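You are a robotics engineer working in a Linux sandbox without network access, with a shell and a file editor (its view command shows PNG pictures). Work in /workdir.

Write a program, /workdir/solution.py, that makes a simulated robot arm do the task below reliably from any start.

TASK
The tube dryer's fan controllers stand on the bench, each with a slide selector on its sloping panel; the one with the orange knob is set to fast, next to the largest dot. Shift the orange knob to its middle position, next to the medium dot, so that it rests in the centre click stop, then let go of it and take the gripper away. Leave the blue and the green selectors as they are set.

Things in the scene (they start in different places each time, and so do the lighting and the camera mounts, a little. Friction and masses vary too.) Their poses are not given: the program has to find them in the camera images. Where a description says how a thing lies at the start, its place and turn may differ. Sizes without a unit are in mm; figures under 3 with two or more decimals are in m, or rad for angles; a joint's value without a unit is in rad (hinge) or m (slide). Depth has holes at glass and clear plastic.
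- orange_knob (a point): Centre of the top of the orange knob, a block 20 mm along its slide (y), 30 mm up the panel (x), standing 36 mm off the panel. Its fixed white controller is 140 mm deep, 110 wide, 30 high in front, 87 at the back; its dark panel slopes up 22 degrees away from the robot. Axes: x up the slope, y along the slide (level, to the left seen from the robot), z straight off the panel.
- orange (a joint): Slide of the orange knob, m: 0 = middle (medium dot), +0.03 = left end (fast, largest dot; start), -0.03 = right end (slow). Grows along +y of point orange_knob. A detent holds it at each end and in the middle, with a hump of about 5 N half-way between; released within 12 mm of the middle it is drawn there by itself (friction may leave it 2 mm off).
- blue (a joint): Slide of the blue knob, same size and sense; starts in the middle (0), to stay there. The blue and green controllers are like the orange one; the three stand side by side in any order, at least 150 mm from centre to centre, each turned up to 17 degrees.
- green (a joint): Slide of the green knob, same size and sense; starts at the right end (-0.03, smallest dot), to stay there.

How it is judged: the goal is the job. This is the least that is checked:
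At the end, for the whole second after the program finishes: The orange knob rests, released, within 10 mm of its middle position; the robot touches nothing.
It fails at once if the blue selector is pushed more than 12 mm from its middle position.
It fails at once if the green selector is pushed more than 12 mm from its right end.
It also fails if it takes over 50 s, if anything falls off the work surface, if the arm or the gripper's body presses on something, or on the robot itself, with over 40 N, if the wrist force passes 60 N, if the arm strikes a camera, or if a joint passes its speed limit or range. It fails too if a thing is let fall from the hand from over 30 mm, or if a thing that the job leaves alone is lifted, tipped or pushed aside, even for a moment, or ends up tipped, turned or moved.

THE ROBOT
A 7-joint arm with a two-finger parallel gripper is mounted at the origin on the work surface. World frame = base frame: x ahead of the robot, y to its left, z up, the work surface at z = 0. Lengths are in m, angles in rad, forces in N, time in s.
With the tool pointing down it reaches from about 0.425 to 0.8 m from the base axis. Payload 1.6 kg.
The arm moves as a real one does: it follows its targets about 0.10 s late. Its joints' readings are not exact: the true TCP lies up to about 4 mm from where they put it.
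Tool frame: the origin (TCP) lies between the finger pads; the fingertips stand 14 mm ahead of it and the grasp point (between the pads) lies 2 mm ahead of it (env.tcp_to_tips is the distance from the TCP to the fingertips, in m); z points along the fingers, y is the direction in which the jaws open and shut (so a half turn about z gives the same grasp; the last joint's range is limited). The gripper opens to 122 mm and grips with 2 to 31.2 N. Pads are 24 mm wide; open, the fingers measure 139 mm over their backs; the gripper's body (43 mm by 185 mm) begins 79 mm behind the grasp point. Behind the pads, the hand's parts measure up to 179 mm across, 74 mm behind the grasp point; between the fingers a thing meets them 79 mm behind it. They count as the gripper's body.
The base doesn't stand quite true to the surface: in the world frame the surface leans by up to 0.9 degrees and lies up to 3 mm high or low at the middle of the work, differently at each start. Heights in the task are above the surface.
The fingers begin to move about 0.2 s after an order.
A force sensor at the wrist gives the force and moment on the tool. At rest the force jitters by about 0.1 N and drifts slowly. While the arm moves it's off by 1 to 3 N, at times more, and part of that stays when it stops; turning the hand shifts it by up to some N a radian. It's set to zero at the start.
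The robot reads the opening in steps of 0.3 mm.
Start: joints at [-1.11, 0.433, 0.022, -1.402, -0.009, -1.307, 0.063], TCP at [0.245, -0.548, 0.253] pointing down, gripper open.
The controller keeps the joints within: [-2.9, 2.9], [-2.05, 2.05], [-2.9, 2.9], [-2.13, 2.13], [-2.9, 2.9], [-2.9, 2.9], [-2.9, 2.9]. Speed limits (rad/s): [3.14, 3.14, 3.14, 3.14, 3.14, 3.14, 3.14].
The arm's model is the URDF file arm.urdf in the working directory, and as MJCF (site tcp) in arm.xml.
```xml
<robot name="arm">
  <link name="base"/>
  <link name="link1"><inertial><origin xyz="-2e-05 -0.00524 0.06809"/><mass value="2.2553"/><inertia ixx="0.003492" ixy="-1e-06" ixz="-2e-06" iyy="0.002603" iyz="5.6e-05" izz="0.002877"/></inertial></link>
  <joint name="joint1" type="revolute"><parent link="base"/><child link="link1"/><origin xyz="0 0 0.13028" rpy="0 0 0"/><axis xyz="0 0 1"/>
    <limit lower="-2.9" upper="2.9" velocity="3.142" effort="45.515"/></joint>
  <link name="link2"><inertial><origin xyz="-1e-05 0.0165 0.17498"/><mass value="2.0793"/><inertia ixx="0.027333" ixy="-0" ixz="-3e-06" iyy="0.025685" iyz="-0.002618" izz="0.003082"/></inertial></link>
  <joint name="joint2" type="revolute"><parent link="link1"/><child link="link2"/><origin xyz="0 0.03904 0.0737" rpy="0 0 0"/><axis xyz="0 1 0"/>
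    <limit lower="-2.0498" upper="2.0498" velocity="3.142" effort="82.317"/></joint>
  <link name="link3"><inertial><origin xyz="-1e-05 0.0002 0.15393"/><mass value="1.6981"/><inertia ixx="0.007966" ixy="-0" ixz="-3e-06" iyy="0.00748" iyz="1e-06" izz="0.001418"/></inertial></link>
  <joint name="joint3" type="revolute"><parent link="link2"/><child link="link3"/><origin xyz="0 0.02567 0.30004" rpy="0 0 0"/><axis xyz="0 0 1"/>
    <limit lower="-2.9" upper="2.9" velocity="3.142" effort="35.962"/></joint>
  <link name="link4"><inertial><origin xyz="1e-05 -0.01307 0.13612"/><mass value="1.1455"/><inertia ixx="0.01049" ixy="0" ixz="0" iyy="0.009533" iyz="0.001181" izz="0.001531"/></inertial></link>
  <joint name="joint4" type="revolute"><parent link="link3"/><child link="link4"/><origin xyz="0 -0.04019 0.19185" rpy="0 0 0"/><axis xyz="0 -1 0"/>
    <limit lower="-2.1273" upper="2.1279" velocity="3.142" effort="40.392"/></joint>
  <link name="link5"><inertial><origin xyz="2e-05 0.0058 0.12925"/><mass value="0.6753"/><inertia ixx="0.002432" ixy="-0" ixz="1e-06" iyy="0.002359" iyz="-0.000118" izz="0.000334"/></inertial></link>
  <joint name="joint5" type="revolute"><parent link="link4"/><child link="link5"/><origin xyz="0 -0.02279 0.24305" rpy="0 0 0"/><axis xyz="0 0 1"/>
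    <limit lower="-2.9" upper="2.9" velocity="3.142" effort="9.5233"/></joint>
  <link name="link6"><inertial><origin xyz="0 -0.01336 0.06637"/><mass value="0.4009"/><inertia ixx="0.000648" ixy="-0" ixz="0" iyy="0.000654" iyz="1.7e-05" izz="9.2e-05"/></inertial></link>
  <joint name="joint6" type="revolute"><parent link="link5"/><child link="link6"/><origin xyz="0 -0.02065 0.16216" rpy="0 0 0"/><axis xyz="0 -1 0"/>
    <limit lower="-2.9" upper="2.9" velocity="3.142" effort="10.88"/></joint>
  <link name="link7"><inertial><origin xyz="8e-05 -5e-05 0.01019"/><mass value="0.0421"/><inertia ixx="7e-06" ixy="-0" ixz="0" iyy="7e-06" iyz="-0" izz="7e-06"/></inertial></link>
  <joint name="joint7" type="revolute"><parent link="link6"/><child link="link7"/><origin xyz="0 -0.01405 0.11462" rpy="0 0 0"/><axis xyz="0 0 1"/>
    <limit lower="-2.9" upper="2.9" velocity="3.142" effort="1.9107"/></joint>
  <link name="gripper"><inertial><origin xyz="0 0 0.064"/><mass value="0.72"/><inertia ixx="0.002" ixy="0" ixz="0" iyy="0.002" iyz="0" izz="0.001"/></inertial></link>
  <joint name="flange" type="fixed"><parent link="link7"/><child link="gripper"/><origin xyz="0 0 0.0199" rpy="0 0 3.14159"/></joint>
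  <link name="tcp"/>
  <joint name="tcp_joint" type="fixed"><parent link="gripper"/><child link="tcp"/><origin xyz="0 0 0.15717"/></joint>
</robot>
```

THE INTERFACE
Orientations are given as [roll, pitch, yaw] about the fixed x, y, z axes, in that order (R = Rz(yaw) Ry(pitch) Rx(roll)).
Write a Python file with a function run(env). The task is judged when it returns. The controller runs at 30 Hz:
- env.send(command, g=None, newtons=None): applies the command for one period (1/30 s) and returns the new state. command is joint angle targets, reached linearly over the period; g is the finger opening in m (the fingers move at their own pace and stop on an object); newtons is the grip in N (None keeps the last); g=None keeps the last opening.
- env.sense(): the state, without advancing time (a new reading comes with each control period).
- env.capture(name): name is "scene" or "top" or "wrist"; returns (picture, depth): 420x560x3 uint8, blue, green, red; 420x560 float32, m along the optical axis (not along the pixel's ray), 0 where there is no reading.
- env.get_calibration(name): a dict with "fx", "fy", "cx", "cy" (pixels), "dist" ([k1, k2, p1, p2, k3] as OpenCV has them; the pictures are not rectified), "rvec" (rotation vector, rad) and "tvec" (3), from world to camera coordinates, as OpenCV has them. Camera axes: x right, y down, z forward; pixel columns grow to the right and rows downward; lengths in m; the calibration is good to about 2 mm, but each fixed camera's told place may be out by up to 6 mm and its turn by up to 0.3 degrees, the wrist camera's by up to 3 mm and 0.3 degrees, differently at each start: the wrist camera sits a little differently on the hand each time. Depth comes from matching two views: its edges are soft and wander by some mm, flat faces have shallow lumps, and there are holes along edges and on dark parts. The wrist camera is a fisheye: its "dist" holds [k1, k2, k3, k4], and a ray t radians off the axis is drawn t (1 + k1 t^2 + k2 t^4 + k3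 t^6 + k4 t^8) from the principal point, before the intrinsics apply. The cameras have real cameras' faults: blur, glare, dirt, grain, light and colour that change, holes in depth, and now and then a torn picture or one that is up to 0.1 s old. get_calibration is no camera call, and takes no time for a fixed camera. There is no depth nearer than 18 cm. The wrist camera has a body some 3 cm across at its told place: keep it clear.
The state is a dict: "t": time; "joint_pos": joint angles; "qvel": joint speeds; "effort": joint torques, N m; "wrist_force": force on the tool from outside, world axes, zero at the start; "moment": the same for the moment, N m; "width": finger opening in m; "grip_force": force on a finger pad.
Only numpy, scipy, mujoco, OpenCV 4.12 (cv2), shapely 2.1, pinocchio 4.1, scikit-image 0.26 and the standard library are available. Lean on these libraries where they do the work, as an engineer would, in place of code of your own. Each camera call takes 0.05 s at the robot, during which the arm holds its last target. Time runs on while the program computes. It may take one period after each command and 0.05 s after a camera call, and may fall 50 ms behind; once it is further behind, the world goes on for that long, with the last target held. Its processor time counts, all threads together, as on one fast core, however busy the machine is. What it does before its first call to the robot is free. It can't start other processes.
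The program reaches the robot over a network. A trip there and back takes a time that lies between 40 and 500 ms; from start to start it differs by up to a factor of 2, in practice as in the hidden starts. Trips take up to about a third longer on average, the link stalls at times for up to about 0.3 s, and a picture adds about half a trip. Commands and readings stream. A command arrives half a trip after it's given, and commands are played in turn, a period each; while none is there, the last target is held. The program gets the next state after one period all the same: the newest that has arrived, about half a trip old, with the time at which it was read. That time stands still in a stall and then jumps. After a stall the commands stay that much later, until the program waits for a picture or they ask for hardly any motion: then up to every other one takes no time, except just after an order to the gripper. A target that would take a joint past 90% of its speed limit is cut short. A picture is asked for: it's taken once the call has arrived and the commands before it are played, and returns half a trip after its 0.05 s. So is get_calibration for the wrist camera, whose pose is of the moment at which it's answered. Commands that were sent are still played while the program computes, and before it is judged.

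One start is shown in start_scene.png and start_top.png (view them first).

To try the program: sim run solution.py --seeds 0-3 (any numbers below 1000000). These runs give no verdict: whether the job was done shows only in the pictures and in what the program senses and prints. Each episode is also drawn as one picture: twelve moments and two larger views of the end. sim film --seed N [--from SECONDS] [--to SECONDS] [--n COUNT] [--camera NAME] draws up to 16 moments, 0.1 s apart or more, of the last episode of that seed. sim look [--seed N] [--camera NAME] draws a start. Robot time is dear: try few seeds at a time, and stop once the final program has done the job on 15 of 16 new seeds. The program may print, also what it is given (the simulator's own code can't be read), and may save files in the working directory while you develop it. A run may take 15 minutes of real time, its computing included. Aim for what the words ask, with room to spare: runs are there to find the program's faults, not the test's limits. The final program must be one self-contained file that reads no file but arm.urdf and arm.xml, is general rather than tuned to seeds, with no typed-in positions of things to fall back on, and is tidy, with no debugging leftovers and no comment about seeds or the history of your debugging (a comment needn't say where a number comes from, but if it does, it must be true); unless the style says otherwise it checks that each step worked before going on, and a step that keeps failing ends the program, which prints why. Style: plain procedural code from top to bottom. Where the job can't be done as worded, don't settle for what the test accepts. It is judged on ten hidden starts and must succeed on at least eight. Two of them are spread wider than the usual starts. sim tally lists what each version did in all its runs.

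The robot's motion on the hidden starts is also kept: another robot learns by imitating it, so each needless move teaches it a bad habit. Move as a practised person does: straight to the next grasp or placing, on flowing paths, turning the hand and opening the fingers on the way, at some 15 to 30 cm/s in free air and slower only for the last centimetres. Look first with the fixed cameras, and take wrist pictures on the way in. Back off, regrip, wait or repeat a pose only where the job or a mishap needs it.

View /workdir/start_scene.png

View /workdir/start_top.png

```bash
cd /workdir; ls -la; cat arm.xml; sim --help; sim run --help; nproc
```

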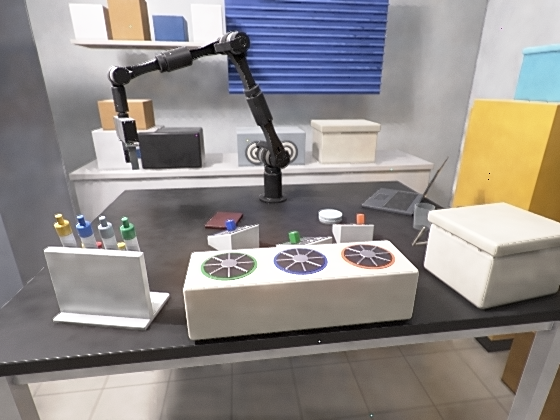

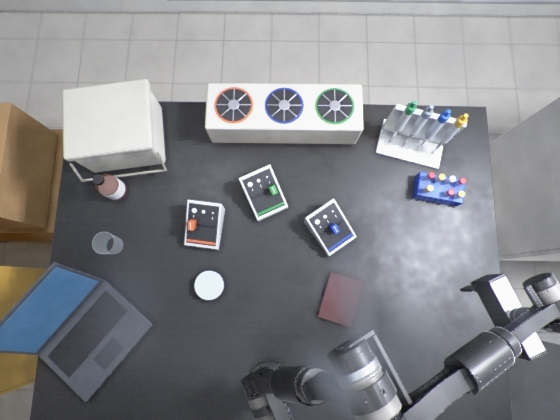

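```text
total 620
drwxr-xr-x  3 agent agent   4096 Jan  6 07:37 .
drwxr-xr-x 23 root  root    4096 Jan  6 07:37 ..
-rw-r--r--  1 agent agent   3451 Jan  1  1970 arm.urdf
-rw-r--r--  1 agent agent   2393 Jan  1  1970 arm.xml
drwxr-xr-x  2 agent agent   4096 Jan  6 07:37 pics
-rw-r--r--  1 agent agent 321639 Jan  1  1970 start_scene.png
-rw-r--r--  1 agent agent 287628 Jan  1  1970 start_top.png
<mujoco model="arm">
  <compiler angle="radian" eulerseq="XYZ"/>
  <worldbody>
    <body name="link1" pos="0 0 0.13028" euler="0 0 0">
      <joint name="joint1" axis="0 0 1" range="-2.9 2.9" armature="0.234"/>
      <inertial pos="-2e-05 -0.00524 0.06809" mass="2.2553" fullinertia="0.003492 0.002603 0.002877 -1e-06 -2e-06 5.6e-05"/>
      <body name="link2" pos="0 0.03904 0.0737" euler="0 0 0">
        <joint name="joint2" axis="0 1 0" range="-2.0498 2.0498" armature="0.406"/>
        <inertial pos="-1e-05 0.0165 0.17498" mass="2.0793" fullinertia="0.027333 0.025685 0.003082 -0 -3e-06 -0.002618"/>
        <body name="link3" pos="0 0.02567 0.30004" euler="0 0 0">
          <joint name="joint3" axis="0 0 1" range="-2.9 2.9" armature="0.0949"/>
          <inertial pos="-1e-05 0.0002 0.15393" mass="1.6981" fullinertia="0.007966 0.00748 0.001418 -0 -3e-06 1e-06"/>
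          <body name="link4" pos="0 -0.04019 0.19185" euler="0 0 0">
            <joint name="joint4" axis="0 -1 0" range="-2.1273 2.1279" armature="0.101"/>
            <inertial pos="1e-05 -0.01307 0.13612" mass="1.1455" fullinertia="0.01049 0.009533 0.001531 0 0 0.001181"/>
            <body name="link5" pos="0 -0.02279 0.24305" euler="0 0 0">
              <joint name="joint5" axis="0 0 1" range="-2.9 2.9" armature="0.0191"/>
              <inertial pos="2e-05 0.0058 0.12925" mass="0.6753" fullinertia="0.002432 0.002359 0.000334 -0 1e-06 -0.000118"/>
              <body name="link6" pos="0 -0.02065 0.16216" euler="0 0 0">
                <joint name="joint6" axis="0 -1 0" range="-2.9 2.9" armature="0.0193"/>
                <inertial pos="0 -0.01336 0.06637" mass="0.4009" fullinertia="0.000648 0.000654 9.2e-05 -0 0 1.7e-05"/>
                <body name="link7" pos="0 -0.01405 0.11462" euler="0 0 0">
                  <joint name="joint7" axis="0 0 1" range="-2.9 2.9" armature="0.00217"/>
                  <inertial pos="8e-05 -5e-05 0.01019" mass="0.0421" fullinertia="7e-06 7e-06 7e-06 -0 0 -0"/>
                  <body name="gripper" pos="0 0 0.0199" euler="0 0 3.14159">
                    <inertial pos="0 0 0.064" mass="0.72" diaginertia="0.002 0.002 0.001"/>
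                    <site name="tcp" pos="0 0 0.15717"/>
                  </body>
                </body>
              </body>
            </body>
          </body>
        </body>
      </body>
    </body>
  </worldbody>
</mujoco>usage: sim [-h] {run,look,film,tally} ...

positional arguments:
  {run,look,film,tally}

options:
  -h, --help            show this help message and exit
usage: sim run [-h] [--seeds SEEDS] [--film] program

positional arguments:
  program

options:
  -h, --help     show this help message and exit
  --seeds SEEDS
  --film
4
```

```bash
cd /workdir; mkdir -p dev; cat > dev/probe.py <<'E'
import numpy as np, pickle, time, os
def run(env):
    d={}
    for n in ("top","scene","wrist"):
        d[n]=(env.capture(n),env.get_calibration(n))
        print(n,d[n][1],env.sense()['t'])
    print(env.sense(), env.tcp_to_tips)
    d['s']=env.sense()
    pickle.dump(d,open('/workdir/dev/p%d.pkl'%(abs(int(d['top'][1]['tvec'][0]*1e6))),'wb'))
E
sim run dev/probe.py --seeds 0-5; ls dev pics; sim look --help; sim film --help
```

```text
seed 0: ran (3.03 s)
  peaks (forces smoothed over 0.04 s; joint_speed as a share of its limit): {'wrist_N': 0.07, 'joint_speed': 0.0}
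  printed:
    top {'fx': 381.72749999999996, 'fy': 380.73875, 'cx': 271.27500000000003, 'cy': 211.62625, 'dist': array([-0.05142,  0.05377, -0.00019,  0.00067, -0.01749]), 'rvec': array([ 2.08194174, -2.13913684,  0.20732011]), 'tvec': array([-0.00749585,  0.53771352,  1.1469656 ])} 0.325
    scene {'fx': 338.3625, 'fy': 337.89875, 'cx': 286.79749999999996, 'cy': 213.6475, 'dist': array([0., 0., 0., 0., 0.]), 'rvec': array([ 1.5516084 ,  1.3616133 , -0.90991425]), 'tvec': array([-0.06647912, -0.08678326,  1.62452695])} 0.8083
    wrist {'fx': 216.4995, 'fy': 216.559, 'cx': 278.4185, 'cy': 210.858, 'dist': array([-2.369e-02,  2.620e-03, -2.030e-03,  9.000e-05]), 'rvec': array([-0.64343172,  2.98766345,  0.43719616]), 'tvec': array([-0.00337212,  0.53590349,  0.56130391])} 1.6
    {'t': 1.6, 'joint_pos': array([-1.10556472,  0.43295441,  0.02569934, -1.40941748, -0.00384461,
           -1.30546858,  0.06660725]), 'qvel': array([-9.88423184e-04,  9.21453318e-05, -1.44484791e-03,  3.97783074e-04,
           -1.02553984e-03,  7.74864637e-04,  5.91352746e-04]), 'effort': array([-7.56760894e-02, -2.55833389e+01, -1.03687652e+00,  7.80036795e+00,
           -3.83281567e-01, -2.02225948e-01,  2.70006679e-03]), 'wrist_force': array([ 0.09171912,  0.18041146, -0.04363358]), 'moment': array([-0.00290539, -0.00591602, -0.00456209]), 'grip_force': 0.0, 'width': 0.121801} 0.014
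seed 1: ran (3.75 s)
  peaks (forces smoothed over 0.04 s; joint_speed as a share of its limit): {'wrist_N': 0.3, 'joint_speed': 0.0}
  printed:
    top {'fx': 381.72749999999996, 'fy': 380.73875, 'cx': 271.27500000000003, 'cy': 211.62625, 'dist': array([-0.05142,  0.05377, -0.00019,  0.00067, -0.01749]), 'rvec': array([ 2.07030302, -2.158123  ,  0.20739587]), 'tvec': array([0.01583244, 0.53435823, 1.17027691])} 0.4417
    scene {'fx': 338.3625, 'fy': 337.89875, 'cx': 286.79749999999996, 'cy': 213.6475, 'dist': array([0., 0., 0., 0., 0.]), 'rvec': array([ 1.54228007,  1.31003205, -0.92118538]), 'tvec': array([-0.08828537, -0.07650404,  1.61795297])} 1.1417
    wrist {'fx': 216.4995, 'fy': 216.559, 'cx': 278.4185, 'cy': 210.858, 'dist': array([-2.369e-02,  2.620e-03, -2.030e-03,  9.000e-05]), 'rvec': array([-0.63484982,  2.99115646,  0.43483036]), 'tvec': array([-0.00468268,  0.53719512,  0.56055387])} 2.2417
    {'t': 2.2417, 'joint_pos': array([-1.11376595,  0.43295588,  0.0257423 , -1.4093586 , -0.00392204,
           -1.30367893,  0.06442041]), 'qvel': array([-2.83003908e-05,  5.59011169e-04,  1.60022122e-05,  1.99669820e-04,
           -6.62565872e-04, -4.06063938e-04, -1.31210825e-04]), 'effort': array([ 6.92055964e-02, -2.56495798e+01, -7.92729906e-01,  7.77138331e+00,
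           -3.79328368e-01, -2.05680272e-01,  2.71479076e-03]), 'wrist_force': array([-0.02516862,  0.13322819,  0.11098647]), 'moment': array([-0.00156395,  0.01528473, -0.0043038 ]), 'grip_force': 0.0, 'width': 0.121801} 0.014
seed 2: ran (2.93 s)
  peaks (forces smoothed over 0.04 s; joint_speed as a share of its limit): {'wrist_N': 0.16, 'joint_speed': 0.0}
  printed:
    top {'fx': 381.72749999999996, 'fy': 380.73875, 'cx': 271.27500000000003, 'cy': 211.62625, 'dist': array([-0.05142,  0.05377, -0.00019,  0.00067, -0.01749]), 'rvec': array([ 1.9937811 , -2.22352449,  0.22641907]), 'tvec': array([0.03769944, 0.53889771, 1.16741594])} 0.3
    scene {'fx': 338.3625, 'fy': 337.89875, 'cx': 286.79749999999996, 'cy': 213.6475, 'dist': array([0., 0., 0., 0., 0.]), 'rvec': array([ 1.56015508,  1.3589661 , -0.94132732]), 'tvec': array([-0.04499532, -0.09943692,  1.63634252])} 0.75
    wrist {'fx': 216.4995, 'fy': 216.559, 'cx': 278.4185, 'cy': 210.858, 'dist': array([-2.369e-02,  2.620e-03, -2.030e-03,  9.000e-05]), 'rvec': array([-0.64513846,  2.99115166,  0.42542623]), 'tvec': array([-0.00342303,  0.54146479,  0.56093538])} 1.4917
    {'t': 1.4917, 'joint_pos': array([-1.10552945,  0.432955  ,  0.02567942, -1.40181713, -0.00383951,
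           -1.3048963 ,  0.06597992]), 'qvel': array([ 1.92762829e-03,  7.60494370e-04,  1.82414090e-03,  4.82061817e-04,
            2.38640125e-03,  4.01335301e-04, -8.26232530e-07]), 'effort': array([-3.30034009e-01, -2.56092699e+01, -1.04823618e+00,  1.07632513e+01,
           -3.84287101e-01, -1.77426214e-01,  4.89344478e-03]), 'wrist_force': array([ 0.41254406, -0.09198636, -0.0079957 ]), 'moment': array([ 0.00398034, -0.00735835,  0.0042636 ]), 'grip_force': 0.0, 'width': 0.121801} 0.014
seed 3: ran (2.99 s)
  peaks (forces smoothed over 0.04 s; joint_speed as a share of its limit): {'wrist_N': 0.37, 'joint_speed': 0.01}
  printed:
    top {'fx': 381.72749999999996, 'fy': 380.73875, 'cx': 271.27500000000003, 'cy': 211.62625, 'dist': array([-0.05142,  0.05377, -0.00019,  0.00067, -0.01749]), 'rvec': array([ 2.13838481, -2.09139948,  0.19066241]), 'tvec': array([-0.00637873,  0.51556874,  1.17400455])} 0.3417
    scene {'fx': 338.3625, 'fy': 337.89875, 'cx': 286.79749999999996, 'cy': 213.6475, 'dist': array([0., 0., 0., 0., 0.]), 'rvec': array([ 1.57060619,  1.36422973, -0.9167888 ]), 'tvec': array([-0.05297809, -0.11174929,  1.63388398])} 0.8
    wrist {'fx': 216.4995, 'fy': 216.559, 'cx': 278.4185, 'cy': 210.858, 'dist': array([-2.369e-02,  2.620e-03, -2.030e-03,  9.000e-05]), 'rvec': array([-0.65069554,  2.98839813,  0.42826322]), 'tvec': array([-0.00581923,  0.54001332,  0.5617979 ])} 1.5583
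    {'t': 1.5583, 'joint_pos': array([-1.10546816,  0.43298754,  0.02566979, -1.40191721, -0.00381517,
           -1.30692279,  0.06208526]), 'qvel': array([-0.00255042,  0.00036089, -0.00170793,  0.00073395, -0.00276383,
           -0.0009718 ,  0.00086587]), 'effort': array([-4.65045885e-01, -2.58891846e+01, -1.10854132e+00,  1.08285064e+01,
           -3.82033158e-01, -3.02239707e-01,  2.69505331e-03]), 'wrist_force': array([-0.30238862, -0.58694997, -0.66939488]), 'moment': array([-0.00495794,  0.00850988, -0.00100928]), 'grip_force': 0.0, 'width': 0.121801} 0.014
seed 4: ran (3.28 s)
  peaks (forces smoothed over 0.04 s; joint_speed as a share of its limit): {'wrist_N': 0.21, 'joint_speed': 0.0}
  printed:
    top {'fx': 381.72749999999996, 'fy': 380.73875, 'cx': 271.27500000000003, 'cy': 211.62625, 'dist': array([-0.05142,  0.05377, -0.00019,  0.00067, -0.01749]), 'rvec': array([ 2.20493822, -2.01516287,  0.21280944]), 'tvec': array([-0.04969032,  0.53529273,  1.17426905])} 0.375
    scene {'fx': 338.3625, 'fy': 337.89875, 'cx': 286.79749999999996, 'cy': 213.6475, 'dist': array([0., 0., 0., 0., 0.]), 'rvec': array([ 1.54557412,  1.3289634 , -0.95188489]), 'tvec': array([-0.07782892, -0.05643432,  1.63644081])} 0.8833
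    wrist {'fx': 216.4995, 'fy': 216.559, 'cx': 278.4185, 'cy': 210.858, 'dist': array([-2.369e-02,  2.620e-03, -2.030e-03,  9.000e-05]), 'rvec': array([-0.63569467,  2.99069542,  0.43552918]), 'tvec': array([-0.0050034 ,  0.53685193,  0.5607215 ])} 1.825
    {'t': 1.825, 'joint_pos': array([-1.11366495,  0.43294884,  0.02569161, -1.40944886, -0.0038454 ,
           -1.30406684,  0.06383485]), 'qvel': array([ 0.00018933, -0.00013758, -0.00127416,  0.00013325,  0.00042435,
           -0.00031307,  0.00114335]), 'effort': array([ 2.23010680e-02, -2.57189011e+01, -9.44147205e-01,  7.81830828e+00,
           -3.75344200e-01, -2.77790150e-01, -6.37077125e-04]), 'wrist_force': array([ 0.49063778,  0.00199172, -0.05477229]), 'moment': array([ 0.00085016, -0.00717486, -0.01548581]), 'grip_force': 0.0, 'width': 0.121801} 0.014
seed 5: ran (3.33 s)
  peaks (forces smoothed over 0.04 s; joint_speed as a share of its limit): {'wrist_N': 0.2, 'joint_speed': 0.0}
  printed:
    top {'fx': 381.72749999999996, 'fy': 380.73875, 'cx': 271.27500000000003, 'cy': 211.62625, 'dist': array([-0.05142,  0.05377, -0.00019,  0.00067, -0.01749]), 'rvec': array([ 1.99292822, -2.22914047,  0.2070519 ]), 'tvec': array([0.0395112 , 0.52592301, 1.15897577])} 0.4917
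    scene {'fx': 338.3625, 'fy': 337.89875, 'cx': 286.79749999999996, 'cy': 213.6475, 'dist': array([0., 0., 0., 0., 0.]), 'rvec': array([ 1.52580091,  1.35623887, -0.90370885]), 'tvec': array([-0.06217636, -0.07804917,  1.62679615])} 1.0
    wrist {'fx': 216.4995, 'fy': 216.559, 'cx': 278.4185, 'cy': 210.858, 'dist': array([-2.369e-02,  2.620e-03, -2.030e-03,  9.000e-05]), 'rvec': array([-0.64631258,  2.98855088,  0.4254665 ]), 'tvec': array([-0.00523045,  0.54100003,  0.56131292])} 1.8583
    {'t': 1.8583, 'joint_pos': array([-1.10550332,  0.43296334,  0.0258999 , -1.40180979, -0.0059498 ,
           -1.3057222 ,  0.06537945]), 'qvel': array([ 0.00198   ,  0.00022073,  0.00221233, -0.00086396,  0.00159801,
            0.00047022,  0.00032196]), 'effort': array([-1.15287691e-01, -2.55227788e+01, -9.18984386e-01,  1.07845376e+01,
           -4.06098328e-01, -1.63242461e-01, -3.15206011e-03]), 'wrist_force': array([ 0.14527452, -0.33693029, -0.19852298]), 'moment': array([-0.01539087, -0.00201639, -0.01545681]), 'grip_force': 0.0, 'width': 0.121801} 0.014
6 run
dev:
p15832.pkl
p37699.pkl
p39511.pkl
p49690.pkl
p6378.pkl
p7495.pkl
probe.py

pics:
usage: sim look [-h] [--seed SEED] [--camera CAMERA]

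options:
  -h, --help       show this help message and exit
  --seed SEED
  --camera CAMERA
usage: sim film [-h] [--seed SEED] [--from START] [--to STOP] [--n N]
                [--camera CAMERA]

options:
  -h, --help       show this help message and exit
  --seed SEED
  --from START
  --to STOP
  --n N
  --camera CAMERA
```

```bash
cd /workdir; cat > dev/v.py <<'E'
import pickle,glob,cv2,numpy as np,mujoco
fs=sorted(glob.glob('dev/p*.pkl'))
D=[pickle.load(open(f,'rb')) for f in fs]
t=[d['top'][0][0] for d in D]
cv2.imwrite('dev/tops.png',np.vstack([np.hstack(t[:3]),np.hstack(t[3:6])]))
def dv(z,a,b): 
    i=cv2.applyColorMap(np.clip((z-a)/(b-a)*255,0,255).astype('u1'),cv2.COLORMAP_TURBO); i[z==0]=0; return i
rows=[]
for d in D[:3]:
    im,z=d['top'][0]
    rows.append(cv2.resize(np.hstack([im[140:290,150:400],dv(z,1.0,1.25)[140:290,150:400]]),None,fx=3,fy=3,interpolation=cv2.INTER_NEAREST))
cv2.imwrite('dev/zoom.png',np.vstack(rows))
im,z=D[0]['wrist'][0]
cv2.imwrite('dev/w.png',np.hstack([im,dv(z,.1,.8)]))
m=mujoco.MjModel.from_xml_path('arm.xml');dd=mujoco.MjData(m)
np.set_printoptions(precision=4,suppress=True)
for d in D:
    dd.qpos[:]=d['s']['joint_pos'];mujoco.mj_kinematics(m,dd)
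    R=dd.site_xmat[0].reshape(3,3);p=dd.site_xpos[0]
    c=d['wrist'][1];Rc=cv2.Rodrigues(c['rvec'])[0];pc=-Rc.T@c['tvec']
    print(R.T@(pc-p),(R.T@Rc.T).ravel())
print(R,p)
for n in('top','scene'):
    c=d[n][1];Rc=cv2.Rodrigues(c['rvec'])[0];print(-Rc.T@c['tvec'])
E
python dev/v.py
```

View /workdir/dev/tops.png

View /workdir/dev/zoom.png

View /workdir/dev/w.png

```text
[ 0.0754  0.0093 -0.1364] [ 0.0003 -0.9603 -0.2789  1.      0.0002  0.0003 -0.0002 -0.2789  0.9603]
[ 0.0754  0.0094 -0.1364] [ 0.0003 -0.9603 -0.2789  1.      0.0002  0.0003 -0.0003 -0.2789  0.9603]
[ 0.0754  0.0094 -0.1364] [ 0.0003 -0.9603 -0.2789  1.      0.0002  0.0003 -0.0003 -0.2789  0.9603]
[ 0.0754  0.0094 -0.1364] [ 0.0003 -0.9603 -0.2789  1.      0.0002  0.0003 -0.0003 -0.2789  0.9603]
[ 0.0754  0.0094 -0.1364] [ 0.0003 -0.9603 -0.2789  1.      0.0002  0.0003 -0.0003 -0.2789  0.9603]
[ 0.0754  0.0093 -0.1364] [ 0.0003 -0.9603 -0.2789  1.      0.0002  0.0003 -0.0002 -0.2789  0.9603]
[[ 0.4105 -0.9118  0.0034]
 [-0.9118 -0.4105  0.0087]
 [-0.0066 -0.0067 -1.    ]] [ 0.2494 -0.5429  0.2492]
[ 0.2942 -0.0281  1.2318]
[ 1.536  -0.1569  0.5167]
```

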